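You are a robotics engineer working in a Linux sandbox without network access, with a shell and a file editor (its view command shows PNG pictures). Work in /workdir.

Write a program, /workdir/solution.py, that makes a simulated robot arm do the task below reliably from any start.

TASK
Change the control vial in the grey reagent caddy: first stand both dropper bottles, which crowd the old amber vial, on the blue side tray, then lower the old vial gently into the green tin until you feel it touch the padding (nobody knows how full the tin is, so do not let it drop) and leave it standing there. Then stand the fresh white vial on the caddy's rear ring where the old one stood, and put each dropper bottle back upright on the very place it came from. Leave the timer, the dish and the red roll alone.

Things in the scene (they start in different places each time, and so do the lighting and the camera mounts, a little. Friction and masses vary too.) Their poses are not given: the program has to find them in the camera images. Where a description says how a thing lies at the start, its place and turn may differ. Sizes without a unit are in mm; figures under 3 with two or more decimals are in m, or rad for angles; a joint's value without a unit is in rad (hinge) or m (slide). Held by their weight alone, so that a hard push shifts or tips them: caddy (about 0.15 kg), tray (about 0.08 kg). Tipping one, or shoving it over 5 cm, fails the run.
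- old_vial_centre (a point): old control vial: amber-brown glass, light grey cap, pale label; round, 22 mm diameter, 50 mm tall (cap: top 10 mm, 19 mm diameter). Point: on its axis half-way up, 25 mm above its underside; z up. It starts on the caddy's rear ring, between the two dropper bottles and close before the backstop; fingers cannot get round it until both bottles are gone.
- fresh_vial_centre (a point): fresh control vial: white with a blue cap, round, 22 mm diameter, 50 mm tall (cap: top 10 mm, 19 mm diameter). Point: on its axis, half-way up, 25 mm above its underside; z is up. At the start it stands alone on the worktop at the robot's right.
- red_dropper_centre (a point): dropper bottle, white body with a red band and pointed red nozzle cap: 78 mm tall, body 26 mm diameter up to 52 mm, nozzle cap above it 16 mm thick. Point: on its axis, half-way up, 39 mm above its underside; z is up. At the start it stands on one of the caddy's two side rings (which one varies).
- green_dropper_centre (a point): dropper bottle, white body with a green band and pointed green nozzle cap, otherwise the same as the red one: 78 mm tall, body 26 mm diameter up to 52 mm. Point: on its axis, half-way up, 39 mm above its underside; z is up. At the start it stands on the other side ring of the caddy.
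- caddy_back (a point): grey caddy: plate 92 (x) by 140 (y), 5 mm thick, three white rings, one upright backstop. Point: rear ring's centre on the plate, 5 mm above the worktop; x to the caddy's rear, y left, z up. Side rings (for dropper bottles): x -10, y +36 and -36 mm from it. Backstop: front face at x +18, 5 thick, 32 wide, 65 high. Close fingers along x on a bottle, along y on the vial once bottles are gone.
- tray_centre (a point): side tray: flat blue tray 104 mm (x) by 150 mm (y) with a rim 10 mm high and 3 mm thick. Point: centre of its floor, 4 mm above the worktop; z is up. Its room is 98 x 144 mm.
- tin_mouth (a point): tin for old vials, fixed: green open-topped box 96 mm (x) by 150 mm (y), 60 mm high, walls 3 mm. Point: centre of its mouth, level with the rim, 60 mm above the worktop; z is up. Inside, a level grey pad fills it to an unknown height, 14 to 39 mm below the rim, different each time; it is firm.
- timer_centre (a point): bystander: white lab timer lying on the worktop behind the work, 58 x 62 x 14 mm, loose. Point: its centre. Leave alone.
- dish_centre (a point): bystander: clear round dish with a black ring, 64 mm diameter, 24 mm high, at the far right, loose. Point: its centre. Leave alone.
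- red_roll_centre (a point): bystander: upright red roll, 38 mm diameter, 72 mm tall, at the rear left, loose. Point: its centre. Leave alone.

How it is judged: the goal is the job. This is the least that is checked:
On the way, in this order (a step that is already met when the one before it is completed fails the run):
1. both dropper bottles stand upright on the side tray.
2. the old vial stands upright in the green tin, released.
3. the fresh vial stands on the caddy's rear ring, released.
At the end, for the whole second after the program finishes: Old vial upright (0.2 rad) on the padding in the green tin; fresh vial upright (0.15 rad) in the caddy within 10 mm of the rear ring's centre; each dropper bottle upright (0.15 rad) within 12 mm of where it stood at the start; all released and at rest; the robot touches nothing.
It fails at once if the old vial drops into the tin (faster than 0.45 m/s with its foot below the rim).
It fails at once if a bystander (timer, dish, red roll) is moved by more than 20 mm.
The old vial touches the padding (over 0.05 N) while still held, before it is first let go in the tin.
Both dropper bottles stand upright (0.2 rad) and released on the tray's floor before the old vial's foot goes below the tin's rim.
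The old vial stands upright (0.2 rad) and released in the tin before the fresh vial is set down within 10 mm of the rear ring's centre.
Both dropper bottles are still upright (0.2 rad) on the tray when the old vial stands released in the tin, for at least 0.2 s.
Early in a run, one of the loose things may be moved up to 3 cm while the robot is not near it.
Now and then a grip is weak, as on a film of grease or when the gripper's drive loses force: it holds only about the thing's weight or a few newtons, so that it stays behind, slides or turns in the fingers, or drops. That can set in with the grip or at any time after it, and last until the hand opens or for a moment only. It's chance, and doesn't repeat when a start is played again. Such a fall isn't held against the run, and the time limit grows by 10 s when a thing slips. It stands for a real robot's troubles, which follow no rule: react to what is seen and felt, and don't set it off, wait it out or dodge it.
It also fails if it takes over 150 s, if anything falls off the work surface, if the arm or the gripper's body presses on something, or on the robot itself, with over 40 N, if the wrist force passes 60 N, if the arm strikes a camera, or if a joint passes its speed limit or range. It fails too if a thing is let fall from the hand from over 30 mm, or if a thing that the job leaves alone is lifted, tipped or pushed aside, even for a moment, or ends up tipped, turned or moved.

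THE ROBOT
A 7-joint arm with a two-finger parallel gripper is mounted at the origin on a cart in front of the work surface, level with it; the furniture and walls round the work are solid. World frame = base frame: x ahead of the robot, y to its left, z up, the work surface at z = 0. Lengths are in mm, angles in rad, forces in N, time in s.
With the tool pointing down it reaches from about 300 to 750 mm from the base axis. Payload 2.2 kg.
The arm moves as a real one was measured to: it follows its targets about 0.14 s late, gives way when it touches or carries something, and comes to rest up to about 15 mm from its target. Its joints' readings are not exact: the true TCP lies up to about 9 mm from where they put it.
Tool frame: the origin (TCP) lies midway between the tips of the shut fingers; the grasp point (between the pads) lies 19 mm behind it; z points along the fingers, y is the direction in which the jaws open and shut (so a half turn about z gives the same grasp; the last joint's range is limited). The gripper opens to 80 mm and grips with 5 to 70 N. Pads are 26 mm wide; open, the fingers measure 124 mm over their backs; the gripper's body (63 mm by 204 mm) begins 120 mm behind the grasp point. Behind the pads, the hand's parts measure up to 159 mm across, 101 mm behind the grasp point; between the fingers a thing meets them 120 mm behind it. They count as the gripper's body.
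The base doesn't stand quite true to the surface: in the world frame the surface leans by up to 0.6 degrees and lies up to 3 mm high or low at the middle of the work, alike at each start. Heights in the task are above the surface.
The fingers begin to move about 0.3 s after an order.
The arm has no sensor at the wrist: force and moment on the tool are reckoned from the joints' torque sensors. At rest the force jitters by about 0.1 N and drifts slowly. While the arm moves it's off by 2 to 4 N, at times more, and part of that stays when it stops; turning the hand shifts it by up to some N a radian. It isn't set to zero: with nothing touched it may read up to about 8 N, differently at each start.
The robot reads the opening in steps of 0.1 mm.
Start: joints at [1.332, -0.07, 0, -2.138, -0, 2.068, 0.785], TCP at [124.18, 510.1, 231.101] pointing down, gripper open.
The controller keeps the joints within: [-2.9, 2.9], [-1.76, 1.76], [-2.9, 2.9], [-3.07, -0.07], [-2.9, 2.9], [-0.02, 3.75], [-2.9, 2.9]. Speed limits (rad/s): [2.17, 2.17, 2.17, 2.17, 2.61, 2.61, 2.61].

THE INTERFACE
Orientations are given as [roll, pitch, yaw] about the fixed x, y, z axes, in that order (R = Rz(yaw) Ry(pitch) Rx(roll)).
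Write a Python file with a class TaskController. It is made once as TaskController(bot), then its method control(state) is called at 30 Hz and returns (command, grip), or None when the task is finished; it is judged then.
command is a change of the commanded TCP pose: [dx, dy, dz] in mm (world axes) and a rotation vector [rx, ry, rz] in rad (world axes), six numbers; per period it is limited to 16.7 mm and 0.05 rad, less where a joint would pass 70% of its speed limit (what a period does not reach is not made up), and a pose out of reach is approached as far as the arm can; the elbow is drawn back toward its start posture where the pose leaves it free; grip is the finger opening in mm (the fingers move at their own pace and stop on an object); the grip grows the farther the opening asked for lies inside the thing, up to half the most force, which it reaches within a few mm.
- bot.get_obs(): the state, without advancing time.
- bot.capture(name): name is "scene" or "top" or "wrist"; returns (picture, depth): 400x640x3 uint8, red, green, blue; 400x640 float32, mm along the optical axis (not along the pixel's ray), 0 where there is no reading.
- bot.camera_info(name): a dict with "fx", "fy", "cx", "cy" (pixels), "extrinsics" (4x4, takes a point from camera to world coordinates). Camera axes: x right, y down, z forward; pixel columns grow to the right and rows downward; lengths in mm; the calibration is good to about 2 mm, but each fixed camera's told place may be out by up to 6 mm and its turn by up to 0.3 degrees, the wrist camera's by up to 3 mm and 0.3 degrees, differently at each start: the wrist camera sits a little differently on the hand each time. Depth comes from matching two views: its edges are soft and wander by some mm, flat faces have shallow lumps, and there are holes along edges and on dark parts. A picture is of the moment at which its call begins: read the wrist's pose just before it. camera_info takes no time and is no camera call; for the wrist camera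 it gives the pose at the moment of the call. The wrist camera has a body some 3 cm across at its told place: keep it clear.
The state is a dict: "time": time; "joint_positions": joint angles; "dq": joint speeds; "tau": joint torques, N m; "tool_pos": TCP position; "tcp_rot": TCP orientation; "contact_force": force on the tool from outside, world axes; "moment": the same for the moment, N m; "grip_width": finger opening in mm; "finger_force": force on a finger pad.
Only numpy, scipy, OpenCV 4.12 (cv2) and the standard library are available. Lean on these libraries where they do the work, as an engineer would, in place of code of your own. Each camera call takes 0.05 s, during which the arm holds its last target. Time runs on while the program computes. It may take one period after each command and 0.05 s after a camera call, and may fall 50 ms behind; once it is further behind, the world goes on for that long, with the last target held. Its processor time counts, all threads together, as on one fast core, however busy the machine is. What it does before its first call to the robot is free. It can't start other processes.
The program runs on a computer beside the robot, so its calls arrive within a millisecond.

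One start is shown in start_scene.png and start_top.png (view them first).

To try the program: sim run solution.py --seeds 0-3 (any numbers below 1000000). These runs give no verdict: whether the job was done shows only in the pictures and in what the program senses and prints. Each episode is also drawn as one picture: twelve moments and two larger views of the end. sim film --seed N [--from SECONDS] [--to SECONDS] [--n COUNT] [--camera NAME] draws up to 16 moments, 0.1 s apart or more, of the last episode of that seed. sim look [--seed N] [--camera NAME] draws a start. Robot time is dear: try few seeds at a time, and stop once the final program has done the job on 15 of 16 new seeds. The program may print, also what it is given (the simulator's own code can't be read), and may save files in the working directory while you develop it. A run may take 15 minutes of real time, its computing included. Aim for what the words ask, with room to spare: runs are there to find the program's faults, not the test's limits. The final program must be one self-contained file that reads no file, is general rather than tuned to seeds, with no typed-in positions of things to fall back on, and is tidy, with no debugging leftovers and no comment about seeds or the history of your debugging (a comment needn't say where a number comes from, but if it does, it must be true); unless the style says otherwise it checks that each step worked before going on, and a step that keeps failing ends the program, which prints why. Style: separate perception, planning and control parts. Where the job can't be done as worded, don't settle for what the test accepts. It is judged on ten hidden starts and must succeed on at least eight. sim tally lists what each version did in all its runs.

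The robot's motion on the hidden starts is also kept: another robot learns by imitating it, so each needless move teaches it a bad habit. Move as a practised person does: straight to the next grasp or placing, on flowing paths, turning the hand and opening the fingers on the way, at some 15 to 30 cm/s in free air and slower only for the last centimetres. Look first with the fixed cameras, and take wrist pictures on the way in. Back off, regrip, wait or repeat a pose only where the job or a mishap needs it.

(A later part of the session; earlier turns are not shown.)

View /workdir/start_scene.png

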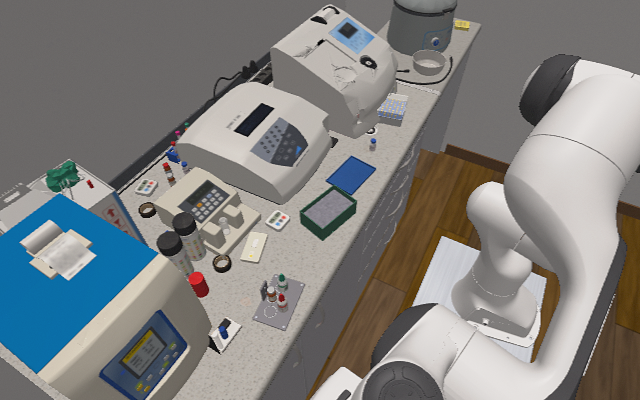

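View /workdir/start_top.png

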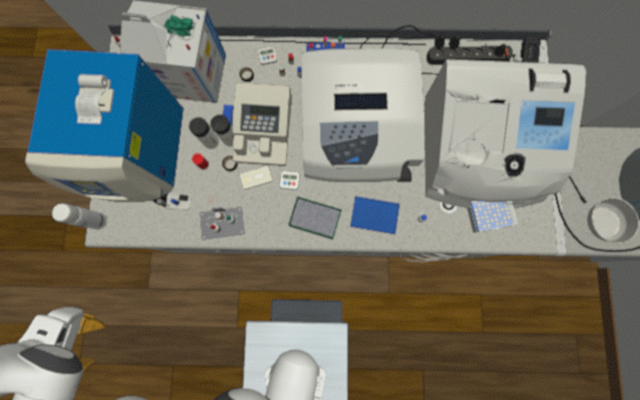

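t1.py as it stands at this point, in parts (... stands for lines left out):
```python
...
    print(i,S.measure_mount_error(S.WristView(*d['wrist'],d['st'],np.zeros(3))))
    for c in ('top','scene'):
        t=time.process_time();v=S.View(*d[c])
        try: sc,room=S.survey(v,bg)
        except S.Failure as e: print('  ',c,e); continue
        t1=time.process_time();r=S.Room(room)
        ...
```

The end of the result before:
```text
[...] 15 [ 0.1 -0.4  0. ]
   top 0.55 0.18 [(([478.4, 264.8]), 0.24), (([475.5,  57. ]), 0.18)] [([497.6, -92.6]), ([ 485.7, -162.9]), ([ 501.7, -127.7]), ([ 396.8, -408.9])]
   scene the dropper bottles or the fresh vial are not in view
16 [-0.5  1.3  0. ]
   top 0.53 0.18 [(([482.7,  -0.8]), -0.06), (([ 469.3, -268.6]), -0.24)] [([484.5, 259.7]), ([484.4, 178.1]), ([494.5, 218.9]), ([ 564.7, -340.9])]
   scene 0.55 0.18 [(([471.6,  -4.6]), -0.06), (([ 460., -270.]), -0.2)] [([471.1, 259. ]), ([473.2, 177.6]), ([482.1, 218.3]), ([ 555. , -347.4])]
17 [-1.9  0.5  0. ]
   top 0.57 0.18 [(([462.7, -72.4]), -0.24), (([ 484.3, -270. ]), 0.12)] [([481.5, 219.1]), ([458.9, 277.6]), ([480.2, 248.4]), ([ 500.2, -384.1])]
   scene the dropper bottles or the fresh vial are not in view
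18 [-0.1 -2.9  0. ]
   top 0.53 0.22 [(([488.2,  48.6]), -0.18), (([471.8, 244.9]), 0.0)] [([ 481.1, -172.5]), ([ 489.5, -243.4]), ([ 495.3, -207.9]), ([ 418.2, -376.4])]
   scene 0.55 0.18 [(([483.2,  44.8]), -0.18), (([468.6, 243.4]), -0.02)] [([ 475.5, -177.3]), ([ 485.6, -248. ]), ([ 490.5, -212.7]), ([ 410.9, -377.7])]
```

```bash
cd /workdir; python3 - <<'E'
s=open('solution.py').read()
a=s.index('def colour_spots'); b=s.index('def find_standing'); s=s[:a]+s[b:]
s=s.replace('''    points, hsv = view.patch()
    free = base_gap(points) > 220
    points, hsv = points[free], hsv[free]
''','''    points, hsv = view.patch()
    above = points[:, 2] > -30
    points, hsv = points[above], hsv[above]
    arm = np.outer(np.clip(points[:, :2] @ tcp[:2] / (tcp[:2] @ tcp[:2]), 0, 1), tcp[:2])
    free = np.linalg.norm(points[:, :2] - arm, axis=1) > 220
    points, hsv = points[free], hsv[free]
''').replace('def survey(view, base_gap)','def survey(view, tcp)')
a=s.index('    def marks('); b=s.index('    tray = locate(')
s=s[:a]+'''    def marks(colour, low, high):
        """Size and place of each small spot of a colour at the given height, outside the tin."""
        found = []
        for blob in view.blobs(has_colour(view.hsv, colour, 75)):
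            top = blob[blob[:, 2] >= np.median(blob[:, 2])].mean(0)
            if len(blob) > 70 or not 0 < top[2] < 120 or np.ptp(blob[:, :2], axis=0).max() > 45:
                continue
            if (low < top[2] - plane @ [1, *top[:2]] < high and np.hypot(*top[:2]) < REACH
                    and tin.outline_distance(top) > 7):
                found.append((len(blob), np.append(top[:2], 0)))
        return found

'''+s[b:]
s=s.replace('''    reachable = np.hypot(*points[:, :2].T) < 700
    ground, heights = worktop_plane(points[reachable], np.zeros(2), 7)
    if ground is None:
        raise Failure("no worktop in view")
    room = points.copy()
    work, hsv = points[reachable], hsv[reachable]
    room[reachable, 2] = heights
''','''    reachable = np.hypot(*points[:, :2].T) < REACH
    plane = worktop_plane(points[reachable], np.zeros(2), 7)
    if plane is None:
        raise Failure("no worktop in view")
    room = np.column_stack([points[:, :2], points[:, 2] - plane[0] - points[:, :2] @ plane[1:]])
    work, heights, hsv = room[reachable], room[reachable, 2], hsv[reachable]
''')
s=s.replace('''"""Height of the worktop at a point, and of all points above the worktop."""''','''"""The worktop's height at a point and its slopes along x and y, or None."""''')
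s=s.replace('''        return None, None
    plane = np.array([level''','''        return None
    plane = np.array([level''').replace("    return plane[0], points[:, 2] - design @ plane","    return plane")
s=s.replace('''    ground = worktop_plane(points[outside & plain], site.origin, 2)[0]
    if ground is None:
        return None
    heights = points[:, 2] - ground
''','''    plane = worktop_plane(points[outside & plain], site.origin, 2)
    if plane is None:
        return None
    heights = points[:, 2] - plane[0] - (points - site.origin)[:, :2] @ plane[1:]
''').replace("np.append(place, ground), yaw","np.append(place, plane[0]), yaw")
s=s.replace('''    ground, heights = worktop_plane(points, centre, 2)
    if ground is None:
        return np.empty((0, 3))
''','''    plane = worktop_plane(points, centre, 2)
    if plane is None:
        return np.empty((0, 3))
    heights = points[:, 2] - plane[0]
''').replace("ground + 24","plane[0] + 24")
s=s.replace("FULL_OPENING = 13, 80","FULL_OPENING, REACH = 13, 80, 750")
s=s.replace('''< reach + 15))
''','''< reach + 15)
            & (scene.tin.wall_distance(points, TIN_RIM) > 4))
''')
s=s.replace('''    def free_spots(''','''    def crowding(self, shape, spot, wanted, others=()):
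        """Cost of standing a thing on a spot with less than the wanted room round it."""
        column = spot + np.outer([15, 35], UP)
        room = min([self.scene.distance(column, shape).min()] + [body.distance(column).min() for body in others])
        return 5 * max(1 - (room - shape.radius) / wanted, 0) ** 2

    def spots_in(self, site, shape, places, wanted, others=()):
        """The best few of the given (x, y, cost) on a site's floor, as (spot, cost)."""
        spots = [site.on_floor(place) for place in places]
        room = self.room.distance(np.array(spots))
        costs = [place[2] + self.crowding(shape, spot, wanted, others) + 0.2 * max(45 - free, 0) * (wanted > 10)
                 for place, spot, free in zip(places, spots, room)]
        return [(spots[i], costs[i]) for i in np.argsort(costs)[:4]]

    def free_spots(''')
s+='''

# ======================================================================================
# The job
# ======================================================================================

class Mishap(Exception):
    """A step went wrong in a way that another try may mend."""


class Job:
    """The steps of the job.  Its methods are generators that yield once per control period."""
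    EMPTY_HEIGHT, FOOT_HEIGHT, LOOKOUT_HEIGHT = 110, 102, 170     # TCP, carried foot, TCP
    SQUEEZE, TOUCH_FORCE, BUMP_FORCE = 9, 3.0, 9.0
    MAX_MISHAPS = 5

    def __init__(self, bot, arm):
        self.bot, self.arm = bot, arm
        self.mount_error = np.zeros(3)
        self.scene = self.planner = None
        self.measured = set()       # ids of the sites that the wrist camera has measured
        self.homes = {}             # each bottle's place on the caddy
        self.missing = set()        # things that are not where they are believed to be
        self.held = None            # the thing in the hand, in the hand's frame
        self.padding_felt = False

    # ---- the order of work

    def run(self):
        yield from self.survey()
        bottles = sorted((RED, GREEN), key=lambda shape: self.scene.bodies[shape].foot[1])
        mishaps = dict.fromkeys(self.scene.bodies, 0)
        while (step := self.next_step(bottles)) is not None:
            shape, site = step
            try:
                if shape in self.missing:
                    yield from self.search(shape)
                else:
                    yield from self.pick(shape)
                    yield from self.place(shape, site)
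            except Mishap as mishap:
                print(f"{self.arm.time:.1f} s, {shape.name}: {mishap}")
                mishaps[shape] += 1
                yield from self.recover(shape)
                if mishaps[shape] > self.MAX_MISHAPS:
                    raise Failure(f"the {shape.name} keeps going wrong: {mishap}")
        yield from self.until(lambda: self.arm.time_left <= 0)

    def next_step(self, bottles):
        """The thing to move next and where it goes, or None when all is in place."""
        caddy, tray, tin = self.scene.sites
        steps = [] if self.padding_felt else [(bottle, tray) for bottle in bottles]
        steps += [(OLD, tin), (FRESH, caddy)] + [(bottle, caddy) for bottle in bottles]
        return next((step for step in steps if not self.in_place(*step)), None)

    def in_place(self, shape, site):
        body = self.scene.bodies[shape]
        if shape in self.missing or not body.upright:
            return False
        if site is self.scene.caddy:
            return gap(body.foot, site.on_floor(self.homes.get(shape, RING_ON_PLATE))) < 7.5
        return site.outline_distance(body.foot) < -shape.radius and (shape is not OLD or self.padding_felt)

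    def spots_for(self, shape, site):
        """Where on a site a thing may go, each spot with a cost."""
        caddy, tray, tin = self.scene.sites
        if site is caddy:
            x, y = self.homes.get(shape, RING_ON_PLATE)[:2]
            places = [(x + dx, y + dy, 0.5 * np.hypot(dx, dy)) for dx, dy in product((0, -3, 3), repeat=2)]
            returning = [Body(other, caddy.on_floor(home), UP) for other, home in self.homes.items()
                         if other is not shape]
            return self.planner.spots_in(site, shape, places, 7, returning)[:1]
        if site is tray:
            places = [(x, y, abs(x) / 20 + abs(abs(y) - 32) / 16)
                      for x, y in product((0, -18, 18), range(-48, 49, 16))]
            return self.planner.spots_in(site, shape, places, 36)
        return self.planner.spots_in(site, shape, [(0, y, abs(y) / 30) for y in (0, -20, 20, -35, 35)], 20)

    # ---- looking

    def survey(self):
        self.mount_error = measure_mount_error((yield from self.look()))
        for camera in ("top", "scene", "top"):
            try:
                view = View(self.bot.camera_info(camera), *self.bot.capture(camera))
                self.scene, obstacles = survey(view, self.arm.position)
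                break
            except Failure as failure:
                reason = failure
        else:
            raise reason
        self.planner = Planner(self.scene, Room(obstacles), np.array(self.arm.state["joint_positions"]))
        yield

    def look(self):
        self.arm.hold = Arm.CAPTURE_TIME
        yield
        state, info = self.bot.get_obs(), self.bot.camera_info("wrist")
        return WristView(info, *self.bot.capture("wrist"), state, self.mount_error)

    def site_at(self, point):
        return next((site for site in self.scene.sites if site.outline_distance(point) < 0), None)

    def update_site(self, view, site):
        """Measure a site afresh; what stands on it moves with it."""
        known = id(site) in self.measured
        found = refine_site(view, self.scene, site, 0.12 if known else 0.48)
        if found is None:
            return False
        for shape, body in self.scene.bodies.items():
            if self.site_at(body.foot) is not site:
                continue
            if known or shape is OLD:
                rotation = turn(found.yaw - site.yaw)
                self.scene.bodies[shape] = body.moved(rotation, found.origin - rotation @ site.origin)
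            else:
                body.foot[2] += found.origin[2] - site.origin[2]
        site.origin, site.yaw, site.floor = found.origin, found.yaw, found.floor
        self.measured.add(id(site))
        return True

    def update_body(self, view, shape):
        body = self.scene.bodies[shape]
        if body.upright:
            found = find_standing(view, self.scene, body, 45)
        else:
            found = find_anywhere(view, self.scene, shape, body.centre, 70)
        if found is not None:
            self.scene.bodies[shape] = found
            self.missing.discard(shape)
        elif (share := agreement(view, body)) is not None and share < 0.3:
            self.missing.add(shape)
        return found is not None

    def update_neighbours(self, view, point, shape, reach=110):
        for other, body in list(self.scene.bodies.items()):
            if other is not shape and gap(body.foot, point) < reach:
                yield
                self.update_body(view, other)

    def update_held(self, view):
        """Measure how the thing sits in the fingers; returns how far its foot has shifted."""
        found = find_in_hand(view, self.held)
        if found is None:
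            return 0.0
        shift = np.linalg.norm(found.foot - self.held.foot)
        if shift > 4:
            self.held = found
        return shift

    # ---- moving

    def until(self, done, limit=12.0):
        """Wait for a condition, minding the grip all the while."""
        deadline = self.arm.time + limit
        while not done():
            if self.held is not None and self.arm.state["grip_width"] < 2 * self.held.shape.radius - 5:
                raise Mishap("it slipped from the fingers")
            if self.arm.time > deadline:
                return False
            yield
        return True

    def above(self, pose):
        """The pose raised to the height at which the hand, and what it holds, passes over things."""
        height = self.EMPTY_HEIGHT
        if self.held is not None:
            height = max(height, self.FOOT_HEIGHT - (hand_rotation(pose) @ self.held.foot)[2])
        return np.array([*pose[:2], self.scene.worktop(pose) + height, *pose[3:]])

    def travel(self, pose):
        arm = self.arm
        arm.strokes += self.planner.route(arm.time + arm.PERIOD, arm.reference, arm.goal, pose, arm.opening, self.held)

    def steer(self, pose):
        change = self.above(pose) - self.arm.goal
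        change[2] = 0
        self.arm.move(change)

    def way_left(self):
        """How far the reference still has to go, with turns counted at the fingers' reach."""
        rest = self.arm.goal - self.arm.reference(self.arm.time)
        return np.hypot(*rest[:2]) + 40 * np.linalg.norm(rest[3:])

    def way_in(self):
        """Distances from the goal at which to look: once early, if there is room, and once close."""
        return (140, 45) if self.way_left() > 170 else (60,)

    def lift(self, clear_by):
        """Start rising to travelling height, and wait until it is `clear_by` away."""
        arm = self.arm
        arm.pressing = False
        height = self.above(arm.goal)[2]
        arm.move(upward(height - arm.goal[2]))
        yield from self.until(lambda: arm.position[2] > height - clear_by)

    # ---- picking up

    def likely_yaw(self, shape, point):
        """On the caddy, the fingers close along its x on a bottle and along its y on a vial."""
        if self.site_at(point) is not self.scene.caddy:
            return None
        return self.scene.caddy.yaw + (np.pi / 2 if shape in (RED, GREEN) else 0)

    def plan_grasp(self, shape):
        body = self.scene.bodies[shape]
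        return self.planner.grasp(body, self.arm.goal, self.arm.state["joint_positions"],
                                  self.likely_yaw(shape, body.foot))

    def pick(self, shape):
        arm, scene = self.arm, self.scene
        width = 2 * shape.radius
        self.planner.clutter = np.empty((0, 3))
        pose, room = self.plan_grasp(shape)
        yield
        self.travel(self.above(pose))
        seen = False
        for distance in self.way_in() + (0.5,):
            if distance < 1 and seen:
                break
            yield from self.until(lambda: self.way_left() < distance)
            arm.opening = width + Planner.JAW_PLAY
            view = yield from self.look()
            site = self.site_at(scene.bodies[shape].foot)
            if site is not None:
                self.update_site(view, site)
                yield
            seen = self.update_body(view, shape)
            body = scene.bodies[shape]
            yield from self.update_neighbours(view, body.foot, shape)
            if site is None and seen:
                self.planner.clutter = find_clutter(view, scene, body.foot, body)
            yield
            pose, room = self.plan_grasp(shape)
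            self.steer(pose)
        if not seen or site is scene.caddy and id(site) not in self.measured:
            raise Mishap("it is not where it was expected")
        if room < -3:
            raise Mishap("no room for the fingers round it")
        if shape in (RED, GREEN) and shape not in self.homes:
            self.homes[shape] = scene.caddy.local(body.foot)

        yield from self.until(lambda: self.way_left() < 9 and arm.state["grip_width"] < arm.opening + 14)
        arm.move(pose - arm.goal)
        yield from self.until(lambda: arm.time_left < 0.15 or arm.push_back() > self.BUMP_FORCE)
        if arm.push_back() > self.BUMP_FORCE:
            arm.stop_on_contact()
            raise Mishap("the fingers met something on the way down")
        yield from self.until(lambda: np.linalg.norm(arm.position - pose[:3]) < 4, 0.8)
        arm.opening = width - self.SQUEEZE
        yield from self.until(lambda: arm.state["finger_force"] > 12 and arm.state["grip_width"] < width + 3, 1.0)
        if abs(arm.state["grip_width"] - width) > 4:
            raise Mishap("the fingers did not close on it")
        self.held = body.seen_from(arm.rotation, arm.position)
        self.held.foot[1] = self.held.axis[1] = 0
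        self.held.axis = unit(self.held.axis)
        yield from self.lift(45)

    # ---- putting down

    def plan_placing(self, shape, site):
        """The site to put the held thing on and the hand's pose.  A thing held askew that cannot go
        to its site is put on a free spot of the worktop (site None), standing if possible."""
        start, joints = self.arm.goal, self.arm.state["joint_positions"]
        askew = self.held.axis[2] > -np.cos(0.3)
        if site is not None:
            spots = self.spots_for(shape, site)
            yaw = None if askew else self.likely_yaw(shape, spots[0][0])
            pose, room = self.planner.placing(self.held, spots, start, joints, yaw)
            if room > (5 if askew else -3):
                return site, pose
        spots = self.planner.free_spots(start[:3], shape)
        for lying in (False, True) if spots else ():
            pose, room = self.planner.placing(self.held, spots, start, joints, lying=lying)
            if room > 0:
                return None, pose
        raise Failure(f"there is nowhere to put the {shape.name} down")

    def place(self, shape, site):
        arm, scene = self.arm, self.scene
        self.planner.clutter = np.empty((0, 3))
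        site, pose = self.plan_placing(shape, site)
        yield
        self.travel(self.above(pose))
        for distance in self.way_in():
            yield from self.until(lambda: self.way_left() < distance)
            view = yield from self.look()
            shift = self.update_held(view)
            yield
            if site is not None:
                self.update_site(view, site)
                yield from self.update_neighbours(view, pose, shape)
                yield
            if site is not None or shift > 4:
                site, pose = self.plan_placing(shape, site)
                self.steer(pose)
        yield from self.until(lambda: self.way_left() < 7)
        yield from self.touch_down(pose)
        scene.bodies[shape] = self.held.moved(arm.rotation, arm.position)
        self.held = None
        self.padding_felt |= site is scene.tin
        yield from self.release(2 * shape.radius + Planner.JAW_PLAY - 4)
        yield from self.lift(30)
        view = yield from self.look()
        if not self.update_body(view, shape) and shape in self.missing:
            raise Mishap("it did not stay where it was put")

    def touch_down(self, pose):
        """Lower the held thing, slowly at the last, until it is felt to stand."""
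        arm = self.arm
        drop = arm.move(pose + upward(7) - arm.goal)
        arm.move(upward(-17), delay=drop.end - arm.time - 0.25, speed=22)

        def touching():
            lagging = arm.position[2] - arm.reference(arm.time)[2] > 0.8
            slow = arm.time > drop.end - 0.1
            return arm.push_back() > (self.TOUCH_FORCE if slow and lagging else self.BUMP_FORCE)

        yield from self.until(lambda: touching() or arm.time_left < -0.05 or not arm.strokes)
        self.felt = touching()
        arm.stop_on_contact()

    def release(self, opening):
        arm = self.arm
        start, arm.opening = arm.state["grip_width"], opening
        yield from self.until(lambda: arm.state["grip_width"] > min(start + 5, opening - 1), 1.0)

    # ---- after a mishap

    def recover(self, shape):
        """Stop, open the hand and get it clear; the thing has to be found again."""
        self.held = None
        self.missing.add(shape)
        self.arm.brake()
        yield from self.release(2 * shape.radius + Planner.JAW_PLAY)
        yield from self.lift(10)

    def search(self, shape):
        """Look for a thing from where the hand is, then from places along the bench."""
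        arm, scene = self.arm, self.scene
        arm.opening = FULL_OPENING
        origins = np.array([site.origin for site in scene.sites])
        places = np.linspace(origins[:, 1].min() - 100, origins[:, 1].max(), 4)
        for y in [None] + sorted(places, key=lambda y: abs(y - arm.position[1])):
            if y is not None:
                self.travel(np.array([origins[:, 0].mean() - 70, y, self.LOOKOUT_HEIGHT, 0, 0]))
            yield from self.until(lambda: arm.time_left <= 0)
            last = None
            for _ in range(12):
                view = yield from self.look()
                near = np.append(arm.position[:2], scene.worktop(arm.position))
                found = find_anywhere(view, scene, shape, near, 260)
                if found is None:
                    break
                if last is not None and gap(found.centre, last.centre) < 2:
                    scene.bodies[shape] = found
                    self.missing.discard(shape)
                    yield from self.update_neighbours(view, found.foot, shape, 200)
                    return
                last = found
                yield from self.until(lambda: False, 0.25)
        raise Failure(f"the {shape.name} is nowhere to be seen")


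class TaskController:
    def __init__(self, bot):
        self.bot = bot
        self.arm = Arm(bot.get_obs())
        self.job = Job(bot, self.arm)
        self.steps = self.job.run()

    def control(self, state):
        self.arm.state = state
        try:
            next(self.steps)
        except StopIteration:
            print(f"done after {self.arm.time:.1f} s: everything was seen standing in its place")
            return None
        except Failure as failure:
            print(f"stopped at {self.arm.time:.1f} s: {failure}")
            return None
        self.arm.state = self.bot.get_obs()
        return self.arm.command(), self.arm.opening
'''
s=s.replace('''        if room < -3:
            raise Failure(f"no room for the fingers round the {shape.name}")
        return np.array(poses[index], float)''','''        if index is None:
            raise Failure(f"the {shape.name} lies out of reach")
        return np.array(poses[index], float), room''').replace('"""Hand pose for picking a thing up."""','"""Hand pose for picking a thing up, and the room it leaves."""')
s=s.replace('''            return None, None, -np.inf''','''            return None, -np.inf''').replace("poses, extra, which = [], [], []","poses, extra = [], []").replace("for (index, (spot, cost)), yaw in product(enumerate(spots), yaws)","for (spot, cost), yaw in product(spots, yaws)").replace("            which.append(index)\n","").replace("return (None, None, room) if index is None else (poses[index], which[index], room)","return (None if index is None else poses[index]), room").replace("on one of the spots, the spot and the room left","on one of the spots, and the room it leaves")
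s=s.replace("def free_spots(self, near, body)","def free_spots(self, near, shape)").replace("UP * 20, body.shape)","UP * 20, shape)").replace("room[i] > body.shape.radius + 8","room[i] > shape.radius + 8").replace("import dataclass, replace","import dataclass")
open('solution.py','w').write(s)
E
cat > devtail.py <<'E'


# ---------------- development harness (not part of the solution)
import pickle as _pk, time as _tm, copy as _cp, traceback as _tb, sys as _sys
np.set_printoptions(precision=1,suppress=True,linewidth=200)
_L=dict(log=[],pics=[],ev=[]); _T=[None]
def _ev(*a):
    _L['ev'].append('%.2f '%_T[0].arm.time+' '.join(str(x) for x in a))
def _b(b): return None if b is None else f'{b.shape.name} {b.foot} ax {b.axis[0]:.2f} {b.axis[1]:.2f} {b.axis[2]:.2f}'
def _wrap(name,fmt):
    f=globals()[name]
    def g(*a,**k):
        t=_tm.process_time(); r=f(*a,**k); _ev(name,'#%d'%(len(_L['pics'])-1),'%dms'%(1e3*(_tm.process_time()-t)),fmt(a,r)); return r
    globals()[name]=g
_wrap('refine_site',lambda a,r: (a[2].size,None) if r is None else f'{r.size} {r.origin} {r.yaw:.3f} {r.floor:.1f}')
_wrap('find_standing',lambda a,r: f'{a[2].shape.name} NONE' if r is None else f'{_b(r)} d={r.foot-a[2].foot} loc={a[1].caddy.local(r.foot)-RING_ON_PLATE}')
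_wrap('find_anywhere',lambda a,r: _b(r))
_wrap('find_in_hand',lambda a,r: f'{_b(r)} | {_b(a[1])}')
_wrap('find_clutter',lambda a,r: len(r))
_wrap('measure_mount_error',lambda a,r: r)
def _wm(cls,name,fmt):
    f=getattr(cls,name)
    def g(*a,**k):
        t=_tm.process_time(); r=f(*a,**k); _ev(name,'%dms'%(1e3*(_tm.process_time()-t)),fmt(a,r)); return r
    setattr(cls,name,g)
_p=lambda a,r: None if r[0] is None else f'{r[0][:3]} yaw {r[0][3]:.2f} pitch {r[0][4]:.2f} room {r[1]:.1f}'
_wm(Planner,'grasp',_p);_wm(Planner,'placing',_p)
_wm(Planner,'route',lambda a,r: f'n={len(r)} delay {r[0].start-a[1]:.2f} T {r[0].end-r[0].start:.2f} '+(str(r[1].change) if len(r)>1 else ''))
_wm(Arm,'stop_on_contact',lambda a,r: f'pos {a[0].position} push {a[0].push_back():.1f}')
class _Bot:
    def __init__(s,b): s.b=b; s.get_obs=b.get_obs; s.camera_info=b.camera_info
    def capture(s,n):
        st,info=s.b.get_obs(),s.b.camera_info(n); r=s.b.capture(n); j=_T[0].job
        sc=j.scene and ([(x.origin.copy(),x.yaw,x.size,x.floor) for x in j.scene.sites],[(b.shape.name,b.foot.copy(),b.axis.copy()) for b in j.scene.bodies.values()])
        _L['pics'].append((n,st,info,r[0],r[1],j.mount_error,sc,j.held and (j.held.shape.name,j.held.foot.copy(),j.held.axis.copy()))); return r
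_TC=TaskController
DROP=None
class TaskController(_TC):
    def __init__(s,bot):
        _T[0]=s; super().__init__(_Bot(bot)); s.n=0; s.was=False; s.drop=None
    def control(s,st):
        try: r=super().control(st)
        except Exception: _tb.print_exc(file=_sys.stdout); r=None
        a=s.arm
        if r is None:
            _L['key']=np.round(_L['pics'][1][2]['extrinsics'][:3,3],1)
            fn='/workdir/data/r%d.pkl'%(_tm.time_ns()//10**6%10**8); _pk.dump(_L,open(fn,'wb')); print(fn); return None
        h=s.job.held is not None
        if h and not s.was:
            s.n+=1; s.t0=a.time
        s.was=h
        if DROP and s.n in DROP and h and DROP[s.n][0]<a.time-s.t0<DROP[s.n][0]+DROP[s.n][1]: r=(r[0],a.state['grip_width']*0+DROP[s.n][2])
        _L['log'].append((a.state,a.reference(a.time),a.target.copy(),r[1],a.error.copy()))
        return r
E
cat > dv.sh <<'E'
#!/bin/bash
cd /workdir; cat solution.py devtail.py > dev.py; [ -n "$2" ] && echo "DROP=$2" >> dev.py; sim run dev.py --seeds $1
E
chmod +x dv.sh
cat > ev.py <<'E'
import pickle,sys,glob,re
f=sys.argv[1] if len(sys.argv)>1 and sys.argv[1]!='-' else sorted(glob.glob('data/r*.pkl'))[-1]
for e in pickle.load(open(f,'rb'))['ev']:
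    if len(sys.argv)<3 or re.search(sys.argv[2],e): print(e)
E
sed -i 's/S.survey(v,bg)/S.survey(v,tcp)/' t1.py; python3 t1.py | sed 's/array//g' | grep -v '^[0-9]' | cut -c1-200 | head -40; ./dv.sh 0; python3 ev.py
```

```text
   top 0.40 0.21 [(([ 512.8, -161.8]), -0.18), (([493.7, 276.9]), -0.3)] [([473.1, 137.6]), ([461.6,  72.3]), ([477.4, 104.9]), ([ 454.5, -436.4])]
   scene 0.46 0.18 [(([ 507.4, -156.2]), -0.19), (([483.8, 282.2]), -0.28)] [([466.2, 146.9]), ([455.,  80.]), ([470.6, 113.4]), ([ 454.1, -560.5])]
   top 0.42 0.22 [(([484.7,  83.3]), -0.3), (([494.8, 284.9]), 0.12)] [([ 479.6, -172.3]), ([ 453.8, -240.9]), ([ 476.7, -206.6]), ([ 534.6, -327.9])]
   scene 0.51 0.22 [(([474.9,  81.4]), -0.3), (([483.9, 282.3]), 0.12)] [([ 470.6, -159.6]), ([ 446.4, -241.2]), ([ 468.5, -200.4]), ([ 530.1, -330.1])]
   top 0.42 0.19 [(([473. ,  40.9]), 0.0), (([ 507.1, -164.5]), -0.18)] [([472.5, 212.9]), ([493.4, 276.4]), ([493. , 244.7]), ([ 426.9, -463. ])]
   scene 0.45 0.19 [(([477. ,  43.4]), 0.01), (([ 511.1, -159.9]), -0.22)] [([475. , 220.5]), ([496.9, 287.1]), ([496. , 253.8]), ([ 464.3, -568.4])]
   top 0.45 0.17 [(([447.1,  17.3]), 0.0), (([ 510.5, -224.8]), -0.07)] [([430.6, 326. ]), ([460.7, 258.2]), ([455.7, 292.1]), ([ 460.6, -426.2])]
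   scene 0.43 0.19 [(([454.5,  11.2]), 0.02), (([ 517.2, -227.9]), -0.05)] [([437.2, 330.5]), ([465.6, 259. ]), ([461.4, 294.8]), ([ 466.4, -429.6])]
   top 0.42 0.21 [(([467.6, 292.7]), -0.17), (([463.2, 103.4]), -0.3)] [([431.5, -93.6]), ([456.8, -34.6]), ([454.1, -64.1]), ([ 537.2, -249.4])]
   scene 0.49 0.18 [(([466.2, 288.4]), -0.14), (([462.5, 100.3]), -0.27)] [([431.5, -93.4]), ([460.3, -33.8]), ([455.9, -63.6]), ([ 541.6, -246. ])]
   top 0.45 0.21 [(([522.1, 313.1]), 0.24), (([478.2, 111.1]), -0.06)] [([495. , -62.7]), ([ 492.4, -127.7]), ([503.7, -95.2]), ([ 519.2, -367.8])]
   scene 0.49 0.19 [(([530.6, 318.3]), 0.2), (([484., 107.]), -0.08)] [([505.7, -57.7]), ([ 500.2, -121.1]), ([512.9, -89.4]), ([ 464.7, -561.7])]
   top 0.40 0.18 [(([ 469.7, -184.7]), -0.01), (([482.2, 229.8]), -0.18)] [([445. , -27.1]), ([478.2,  41.6]), ([471.6,   7.2]), ([ 461.5, -341.6])]
   scene 0.45 0.20 [(([ 472.6, -192. ]), -0.0), (([480.4, 227.4]), -0.2)] [([443.6, -31.4]), ([480. ,  34.9]), ([471.8,   1.8]), ([ 456.5, -571.7])]
   top 0.46 0.21 [(([ 469.7, -184.7]), -0.01), (([482.2, 229.8]), -0.18)] [([445. , -27.1]), ([478.2,  41.6]), ([471.6,   7.2]), ([ 461.5, -341.6])]
   scene 0.50 0.21 [(([ 472.6, -192. ]), -0.0), (([480.4, 227.4]), -0.2)] [([443.6, -31.4]), ([480. ,  34.9]), ([471.8,   1.8]), ([ 456.5, -571.7])]
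   top 0.42 0.18 [(([522.1, 313.1]), 0.24), (([478.2, 111.1]), -0.06)] [([495. , -62.7]), ([ 492.4, -127.7]), ([503.7, -95.2]), ([ 519.2, -367.8])]
   scene 0.45 0.19 [(([530.6, 318.3]), 0.2), (([484., 107.]), -0.08)] [([505.7, -57.7]), ([ 500.2, -121.1]), ([512.9, -89.4]), ([ 464.7, -561.7])]
   top 0.44 0.18 [(([467.6, 292.7]), -0.17), (([463.2, 103.4]), -0.3)] [([431.5, -93.6]), ([456.8, -34.6]), ([454.1, -64.1]), ([ 537.2, -249.4])]
   scene 0.48 0.19 [(([466.2, 288.4]), -0.14), (([462.5, 100.3]), -0.27)] [([431.5, -93.4]), ([460.3, -33.8]), ([455.9, -63.6]), ([ 541.6, -246. ])]
   top 0.42 0.17 [(([459.8, -45.3]), -0.12), (([471.6, 281.8]), 0.19)] [([ 524.4, -253.8]), ([ 499.2, -328. ]), ([ 521.8, -290.9]), ([ 412.6, -334.8])]
   scene 0.48 0.19 [(([456.7, -44.6]), -0.12), (([470., 283.]), 0.21)] [([ 521., -254.]), ([ 494. , -322.5]), ([ 517.5, -288.3]), ([ 407.8, -330. ])]
   top 0.42 0.16 [(([491.9,  67.8]), 0.01), (([499.2, 258.9]), -0.24)] [([ 489., -224.]), ([ 496. , -148.9]), ([ 502.5, -186.4]), ([ 448.5, -398. ])]
   scene 0.49 0.19 [(([484.4,  69.9]), 0.02), (([486.2, 263.2]), -0.25)] [([ 480.6, -209.4]), ([ 490.6, -143.1]), ([ 495.6, -176.2]), ([ 442.4, -397. ])]
   top 0.41 0.18 [(([528.2, 311.6]), -0.12), (([ 452.3, -117.8]), -0.23)] [([471.3,  94.5]), ([454.5, 162.9]), ([472.9, 128.7]), ([ 437. , -405.3])]
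   scene 0.46 0.18 [(([534. , 309.7]), -0.14), (([ 455.3, -118.6]), -0.23)] [([473.8,  97.8]), ([459.8, 167.6]), ([476.8, 132.7]), ([ 456.2, -572.9])]
   top 0.40 0.22 [(([455.8, -39.9]), -0.12), (([462.8, 248.1]), 0.22)] [([ 475.6, -293. ]), ([ 501.6, -223.3]), ([ 498.6, -258.1]), ([ 413.5, -449.5])]
   scene 0.48 0.19 [(([454.3, -40.1]), -0.11), (([462.2, 249.7]), 0.22)] [([ 474.6, -294.2]), ([ 500.9, -217. ]), ([ 497.7, -255.6]), ([ 468.4, -550.5])]
   top 0.40 0.19 [(([462.2, 182. ]), 0.0), (([ 461.5, -255.3]), -0.18)] [([453.3, -87. ]), ([469.2, -18.5]), ([471.2, -52.7]), ([ 496.4, -489.9])]
   scene 0.45 0.16 [(([464.1, 180.8]), 0.01), (([ 466.8, -242.6]), -0.23)] [([451.5, -75.8]), ([474.8, -12.7]), ([473.2, -44.3]), ([ 500.5, -483.1])]
   top 0.43 0.18 [(([478.4, 264.8]), 0.24), (([475.5,  57.2]), 0.18)] [([497.3, -93.6]), ([ 486.1, -162. ]), ([ 501.7, -127.8]), ([ 398.6, -406.8])]
   scene 0.46 0.19 [(([476.8, 259.4]), 0.25), (([474.9,  50.8]), 0.19)] [([496.4, -95.6]), ([ 487. , -172.6]), ([ 501.7, -134.1]), ([ 459., -563.])]
   top 0.40 0.18 [(([482.7,  -0.8]), -0.06), (([ 469.3, -268.7]), -0.24)] [([485.7, 259.1]), ([484.9, 178.5]), ([495.3, 218.8]), ([ 564.5, -339.3])]
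   scene 0.48 0.18 [(([471.6,  -4.6]), -0.06), (([ 460., -270.]), -0.2)] [([470.6, 258.9]), ([471.8, 179.8]), ([481.2, 219.4]), ([ 554. , -341.9])]
   top 0.43 0.19 [(([462.7, -72.4]), -0.24), (([ 484.4, -270. ]), 0.12)] [([482. , 220.7]), ([457.8, 275. ]), ([479.9, 247.8]), ([ 502.2, -382. ])]
   scene the dropper bottles or the fresh vial are not in view
   top 0.39 0.19 [(([488.2,  48.7]), -0.18), (([471.8, 244.9]), 0.0)] [([ 479.3, -172.3]), ([ 488.9, -244.1]), ([ 494.1, -208.2]), ([ 420.3, -373.5])]
   scene 0.46 0.19 [(([483.2,  44.8]), -0.18), (([468.6, 243.4]), -0.02)] [([ 474.6, -176.8]), ([ 484.8, -244.6]), ([ 489.7, -210.7]), ([ 411.6, -374.8])]
seed 0: ran (43.83 s, 0.26 s of it while the program computed)
  peaks (forces smoothed over 0.04 s; joint_speed as a share of its limit): {'wrist_N': 9.19, 'joint_speed': 0.68}
  printed:
    done after 42.4 s: everything was seen standing in its place
    /workdir/data/r29782841.pkl
seed 0 drawn, picture: /workdir/pics/film_21_0.png
1 run
0.03 measure_mount_error #0 0ms [-2.2  0.7  0. ]
0.30 grasp 5ms [ 454.6 -240.5   25. ] yaw 1.44 pitch 0.00 room 11.1
0.33 route 0ms n=1 delay 0.00 T 3.36 
3.07 refine_site #2 31ms (92, 140) [ 463.1 -209.7    1.1] -0.288 5.0
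3.15 find_standing #2 8ms green bottle [ 453.4 -246.4    6.1] ax 0.00 0.00 1.00 d=[-1.2 -5.9 -0. ] loc=[-14.9 -37.9   5. ]
3.18 find_standing #2 2ms red bottle NONE
3.22 find_standing #2 6ms old vial [ 457.8 -206.6    5. ] ax 0.00 0.00 1.00 d=[-20.7   7.7  -1.1] loc=[-22.    1.5   3.9]
3.25 grasp 5ms [ 453.4 -246.4   26.1] yaw 1.28 pitch 0.00 room 8.9
3.45 refine_site #3 27ms (92, 140) [ 461.5 -210.1    0.4] -0.293 5.0
3.53 find_standing #3 8ms green bottle [ 451.9 -246.9    5.6] ax 0.00 0.00 1.00 d=[ 0.3 -0.3  0.2] loc=[-14.5 -38.    5.2]
3.57 find_standing #3 7ms red bottle [ 480.9 -177.8    6.1] ax 0.00 0.00 1.00 d=[ 2.5 -6.7  0.6] loc=[-6.7 36.5  5.6]
3.60 find_standing #3 4ms old vial [ 457.  -206.8    4.5] ax 0.00 0.00 1.00 d=[0.9 0.1 0.1] loc=[-21.2   1.9   4. ]
3.63 grasp 3ms [ 451.9 -246.9   25.6] yaw 1.28 pitch 0.00 room 9.0
5.13 placing 3ms [474.9  52.4  22.5] yaw 1.28 pitch 0.00 room 29.2
5.17 route 2ms n=1 delay 0.00 T 1.47 
6.03 find_in_hand #4 16ms green bottle [ 1.4  0.  18.2] ax -0.01 0.00 -1.00 | green bottle [ 0.4  0.  18.5] ax -0.00 0.00 -1.00
6.12 refine_site #4 34ms (104, 150) [492.8  92.4   1.5] -0.298 4.0
6.15 placing 3ms [483.3  61.4  24.1] yaw 1.28 pitch 0.00 room 29.3
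6.38 find_in_hand #5 11ms green bottle [ 1.5  0.  18. ] ax -0.01 0.00 -1.00 | green bottle [ 0.4  0.  18.5] ax -0.00 0.00 -1.00
6.47 refine_site #5 27ms (104, 150) [493.7  91.8   2.4] -0.301 4.0
6.50 placing 0ms [503.  122.   24.9] yaw 1.28 pitch 0.00 room 29.7
7.87 stop_on_contact 0ms pos [504.4 122.8  24.6] push 22.3
8.73 find_standing #6 11ms green bottle [504.4 122.8   6.9] ax 0.00 0.00 1.00 d=[-0.2 -0.4  0.8] loc=[-71.1 331.1   6.5]
8.73 grasp 3ms [ 480.9 -177.8   26.1] yaw 1.28 pitch 0.00 room 7.5
8.82 route 2ms n=1 delay 0.00 T 1.47 
9.68 refine_site #7 19ms (92, 140) [ 462.8 -210.     2.1] -0.288 5.0
9.77 find_standing #7 7ms red bottle [ 482.8 -177.5    7.4] ax 0.00 0.00 1.00 d=[ 0.7  0.  -0.3] loc=[-6.1 36.8  5.3]
9.80 find_standing #7 9ms old vial [ 458.6 -206.7    6. ] ax 0.00 0.00 1.00 d=[ 0.3  0.  -0.1] loc=[-21.    2.    3.9]
9.83 grasp 5ms [ 482.8 -177.5   27.4] yaw 1.28 pitch 0.00 room 7.8
10.00 refine_site #8 28ms (92, 140) [ 462.4 -210.9    1.6] -0.294 5.0
10.08 find_standing #8 6ms red bottle [ 482.1 -177.9    7. ] ax 0.00 0.00 1.00 d=[-0.4  0.7  0. ] loc=[-6.7 37.3  5.4]
10.12 find_standing #8 9ms old vial [ 457.9 -207.1    5.5] ax 0.00 0.00 1.00 d=[-0.3  0.5 -0.1] loc=[-21.4   2.3   3.8]
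10.15 grasp 4ms [ 482.1 -177.9   27. ] yaw 1.28 pitch 0.00 room 8.3
11.65 placing 4ms [484.1  61.1  24.7] yaw 1.28 pitch -0.00 room 29.4
11.68 route 4ms n=1 delay 0.00 T 1.25 
12.32 find_in_hand #9 12ms red bottle [ 1.   0.  18.6] ax -0.01 0.00 -1.00 | red bottle [ 0.1  0.  18.3] ax 0.00 0.00 -1.00
12.40 refine_site #9 30ms (104, 150) [492.7  92.1   1.6] -0.297 4.0
12.43 find_standing #9 0ms green bottle NONE
12.47 placing 4ms [483.3  61.4  23.9] yaw 1.28 pitch -0.00 room 29.5
12.67 find_in_hand #10 12ms red bottle [ 1.   0.  18.7] ax -0.01 0.00 -1.00 | red bottle [ 0.1  0.  18.3] ax 0.00 0.00 -1.00
12.75 refine_site #10 37ms (104, 150) [493.7  91.8   2.4] -0.299 4.0
12.78 find_standing #10 9ms green bottle [503.9 122.5   6.3] ax 0.00 0.00 1.00 d=[-0.4 -0.4 -0.6] loc=[-72.7 331.1   4.7]
12.82 placing 4ms [484.2  61.1  24.7] yaw 1.28 pitch -0.00 room 29.5
13.75 stop_on_contact 0ms pos [486.4  61.4  24.9] push 13.6
14.62 find_standing #11 12ms red bottle [486.4  61.1   6.3] ax 0.00 0.00 1.00 d=[-0.1 -0.4 -0.3] loc=[-71.7 267.3   4.7]
14.62 grasp 4ms [ 457.9 -207.1   22.5] yaw -0.29 pitch 0.00 room 26.4
14.70 route 0ms n=1 delay 0.00 T 1.86 
15.83 refine_site #12 35ms (92, 140) [ 463.  -209.8    1.4] -0.295 5.0
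15.92 find_standing #12 8ms old vial [ 458.3 -205.7    5.1] ax 0.00 0.00 1.00 d=[-0.1  0.3 -0.2] loc=[-21.6   2.6   3.6]
15.95 grasp 5ms [ 458.3 -205.7   22.1] yaw -0.29 pitch 0.00 room 26.6
16.22 refine_site #13 35ms (92, 140) [ 462.6 -209.7    1.3] -0.291 5.0
16.30 find_standing #13 5ms old vial [ 458.  -207.     5.4] ax 0.00 0.00 1.00 d=[ 0.  -1.4  0.4] loc=[-21.2   1.2   4.1]
16.33 grasp 3ms [ 458.  -207.    22.4] yaw -0.29 pitch 0.00 room 26.2
17.90 placing 3ms [495.9 286.2  48.9] yaw -0.29 pitch 0.00 room 22.1
17.93 route 3ms n=1 delay 0.00 T 2.17 
19.50 find_in_hand #14 12ms old vial [-0.4  0.  15.7] ax -0.03 0.00 -1.00 | old vial [-1.3  0.  15.4] ax -0.01 0.00 -1.00
19.58 refine_site #14 51ms (96, 150) [494.9 277.6   3.8] 0.141 25.3
19.62 placing 0ms [496.1 277.3  44.5] yaw -0.29 pitch 0.00 room 20.0
19.82 find_in_hand #15 12ms old vial [-0.2  0.  15.7] ax -0.04 0.00 -1.00 | old vial [-1.3  0.  15.4] ax -0.01 0.00 -1.00
19.90 refine_site #15 46ms (96, 150) [495.8 278.3   3.8] 0.141 25.4
19.93 placing 3ms [497.1 277.9  44.5] yaw -0.29 pitch 0.00 room 20.0
20.80 stop_on_contact 0ms pos [497.6 279.1  43.5] push 10.5
21.60 find_standing #16 12ms old vial [497.8 279.1  28.2] ax 0.00 0.00 1.00 d=[ 1.5 -0.4  0. ] loc=[-122.5  478.3   26.9]
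21.60 grasp 3ms [ 535.6 -327.    17. ] yaw -0.29 pitch 0.00 room 40.6
21.68 route 2ms n=1 delay 0.00 T 2.56 
23.62 find_standing #17 8ms fresh vial [ 535.4 -335.1    1.1] ax 0.00 0.00 1.00 d=[-0.2 -8.1  1.1] loc=[ 89.7 -99.2  -0.2]
23.62 find_clutter #17 4ms 178
23.70 grasp 5ms [ 535.4 -335.1   18.1] yaw -1.60 pitch 0.00 room 13.5
24.27 find_standing #18 12ms fresh vial [ 533.4 -335.8    1. ] ax 0.00 0.00 1.00 d=[-2.1 -0.7 -0.1] loc=[  88.  -100.5   -0.3]
24.27 find_clutter #18 0ms 162
24.35 grasp 6ms [ 533.4 -335.8   18. ] yaw -1.60 pitch 0.00 room 34.0
26.48 placing 3ms [ 478.3 -214.4   21.8] yaw -0.29 pitch 0.00 room 4.7
26.52 route 1ms n=1 delay 0.00 T 1.62 
27.12 find_in_hand #19 12ms fresh vial [ 0.1  0.  15.8] ax -0.03 0.00 -1.00 | fresh vial [-0.4  0.  15.5] ax -0.01 0.00 -1.00
27.20 refine_site #19 22ms ((92, 140), None)
27.23 placing 4ms [ 478.3 -214.4   21.8] yaw -0.29 pitch 0.00 room 4.7
27.73 find_in_hand #20 16ms fresh vial [ 0.3  0.  15.6] ax -0.04 0.00 -1.00 | fresh vial [-0.4  0.  15.5] ax -0.01 0.00 -1.00
27.82 refine_site #20 39ms (92, 140) [ 462.4 -210.2    1.2] -0.292 5.0
27.85 placing 0ms [ 478.1 -214.9   21.7] yaw -0.29 pitch 0.00 room 4.7
28.88 stop_on_contact 0ms pos [ 479.1 -215.8   20.7] push 21.0
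29.75 find_standing #21 7ms fresh vial [ 478.4 -216.     5.2] ax 0.00 0.00 1.00 d=[-0.4 -0.4  0. ] loc=[ 1. -1.  4.]
29.75 grasp 7ms [503.9 122.5  26.3] yaw -0.29 pitch 0.00 room 12.0
29.83 route 1ms n=1 delay 0.00 T 1.61 
30.83 refine_site #22 39ms (104, 150) [493.6  91.7   2.5] -0.297 4.0
30.92 find_standing #22 10ms green bottle [504.3 122.    6.6] ax 0.00 0.00 1.00 d=[ 0.5 -0.4  0.1] loc=[-71.4 330.2   5.4]
30.95 find_standing #22 6ms red bottle [486.8  60.4   6.2] ax 0.00 0.00 1.00 d=[ 0.4 -0.5 -0.3] loc=[-70.4 266.2   5. ]
30.98 grasp 5ms [504.3 122.   26.6] yaw -0.29 pitch 0.00 room 12.3
31.15 refine_site #23 31ms (104, 150) [494.5  91.1   2.6] -0.297 4.0
31.23 find_standing #23 8ms green bottle [504.6 122.4   7.1] ax 0.00 0.00 1.00 d=[-0.5  1.   0.4] loc=[-71.2 330.7   5.9]
31.27 find_standing #23 10ms red bottle [487.3  60.5   6.8] ax 0.00 0.00 1.00 d=[-0.4  0.7  0.5] loc=[-70.  266.4   5.5]
31.30 grasp 4ms [504.6 122.4  27.1] yaw -0.29 pitch 0.00 room 12.5
32.80 placing 0ms [ 453.4 -245.8   24.4] yaw 1.15 pitch 0.00 room 11.8
32.83 route 1ms n=1 delay 0.00 T 1.75 
34.03 find_in_hand #24 8ms green bottle [-0.3  0.  18.3] ax -0.02 0.00 -1.00 | green bottle [-1.3  0.  18.2] ax -0.00 0.00 -1.00
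34.12 refine_site #24 26ms (92, 140) [ 462.3 -210.2    1.5] -0.288 5.0
34.15 find_standing #24 0ms fresh vial NONE
34.18 placing 0ms [ 453.5 -245.9   24.7] yaw 1.15 pitch 0.00 room 11.8
34.32 find_in_hand #25 7ms green bottle [ 0.2  0.  18.5] ax -0.03 0.00 -1.00 | green bottle [-1.3  0.  18.2] ax -0.00 0.00 -1.00
34.40 refine_site #25 37ms (92, 140) [ 462.  -210.8    1.2] -0.286 5.0
34.43 find_standing #25 6ms fresh vial [ 478.6 -216.3    5.6] ax 0.00 0.00 1.00 d=[0.6 0.3 0.4] loc=[ 1.4 -0.5  4.4]
34.47 placing 2ms [ 453.2 -246.5   24.4] yaw 1.15 pitch 0.00 room 11.8
35.37 stop_on_contact 0ms pos [ 454.4 -247.7   24.2] push 19.6
36.23 find_standing #26 12ms green bottle [ 454.  -249.1    6.2] ax 0.00 0.00 1.00 d=[ 0.1 -0.2  0.2] loc=[-12.9 -39.    5. ]
36.23 grasp 7ms [487.3  60.5  26.8] yaw 1.15 pitch 0.00 room 25.8
36.32 route 3ms n=1 delay 0.00 T 1.50 
37.22 refine_site #27 35ms (104, 150) [492.8  92.3   1.7] -0.299 4.0
37.30 find_standing #27 10ms red bottle [485.5  60.5   5.5] ax 0.00 0.00 1.00 d=[ 0.  -1.2 -0.3] loc=[-70.1 266.9   4.3]
37.33 grasp 5ms [485.5  60.5  25.5] yaw 1.15 pitch 0.00 room 25.3
37.53 refine_site #28 43ms (104, 150) [493.7  92.    2.4] -0.299 4.0
37.62 find_standing #28 9ms red bottle [486.4  60.5   6.5] ax 0.00 0.00 1.00 d=[-0.1  0.3  0.3] loc=[-69.2 267.2   5.3]
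37.65 grasp 4ms [486.4  60.5  26.5] yaw 1.15 pitch 0.00 room 25.6
39.18 placing 4ms [ 481.7 -176.9   24.9] yaw 1.28 pitch 0.00 room 9.1
39.22 route 2ms n=1 delay 0.00 T 1.25 
39.85 find_in_hand #29 12ms red bottle [ 1.1  0.  19. ] ax -0.01 0.00 -1.00 | red bottle [-0.8  0.  18.7] ax -0.00 0.00 -1.00
39.93 refine_site #29 12ms ((92, 140), None)
39.97 find_standing #29 5ms green bottle [ 456.2 -248.4    7.4] ax 0.00 0.00 1.00 d=[2.3 0.7 1.2] loc=[-10.9 -37.7   6.2]
40.00 find_standing #29 5ms fresh vial [ 480.8 -215.6    6.4] ax 0.00 0.00 1.00 d=[2.2 0.7 0.8] loc=[3.3 0.8 5.2]
40.03 placing 3ms [ 481.7 -176.9   24.9] yaw 1.28 pitch 0.00 room 9.1
40.20 find_in_hand #30 11ms red bottle [ 1.2  0.  19. ] ax -0.01 0.00 -1.00 | red bottle [-0.8  0.  18.7] ax -0.00 0.00 -1.00
40.28 refine_site #30 24ms (92, 140) [ 462.5 -210.7    1.7] -0.285 5.0
40.32 find_standing #30 6ms green bottle NONE
40.35 find_standing #30 0ms fresh vial NONE
40.38 placing 0ms [ 482.2 -176.8   25.4] yaw 1.29 pitch 0.00 room 9.1
41.28 stop_on_contact 0ms pos [ 483.7 -177.2   25.1] push 20.4
42.15 find_standing #31 12ms red bottle [ 483.6 -177.2    6.8] ax 0.00 0.00 1.00 d=[0.2 0.8 0.4] loc=[-5.2 38.1  5.1]
```

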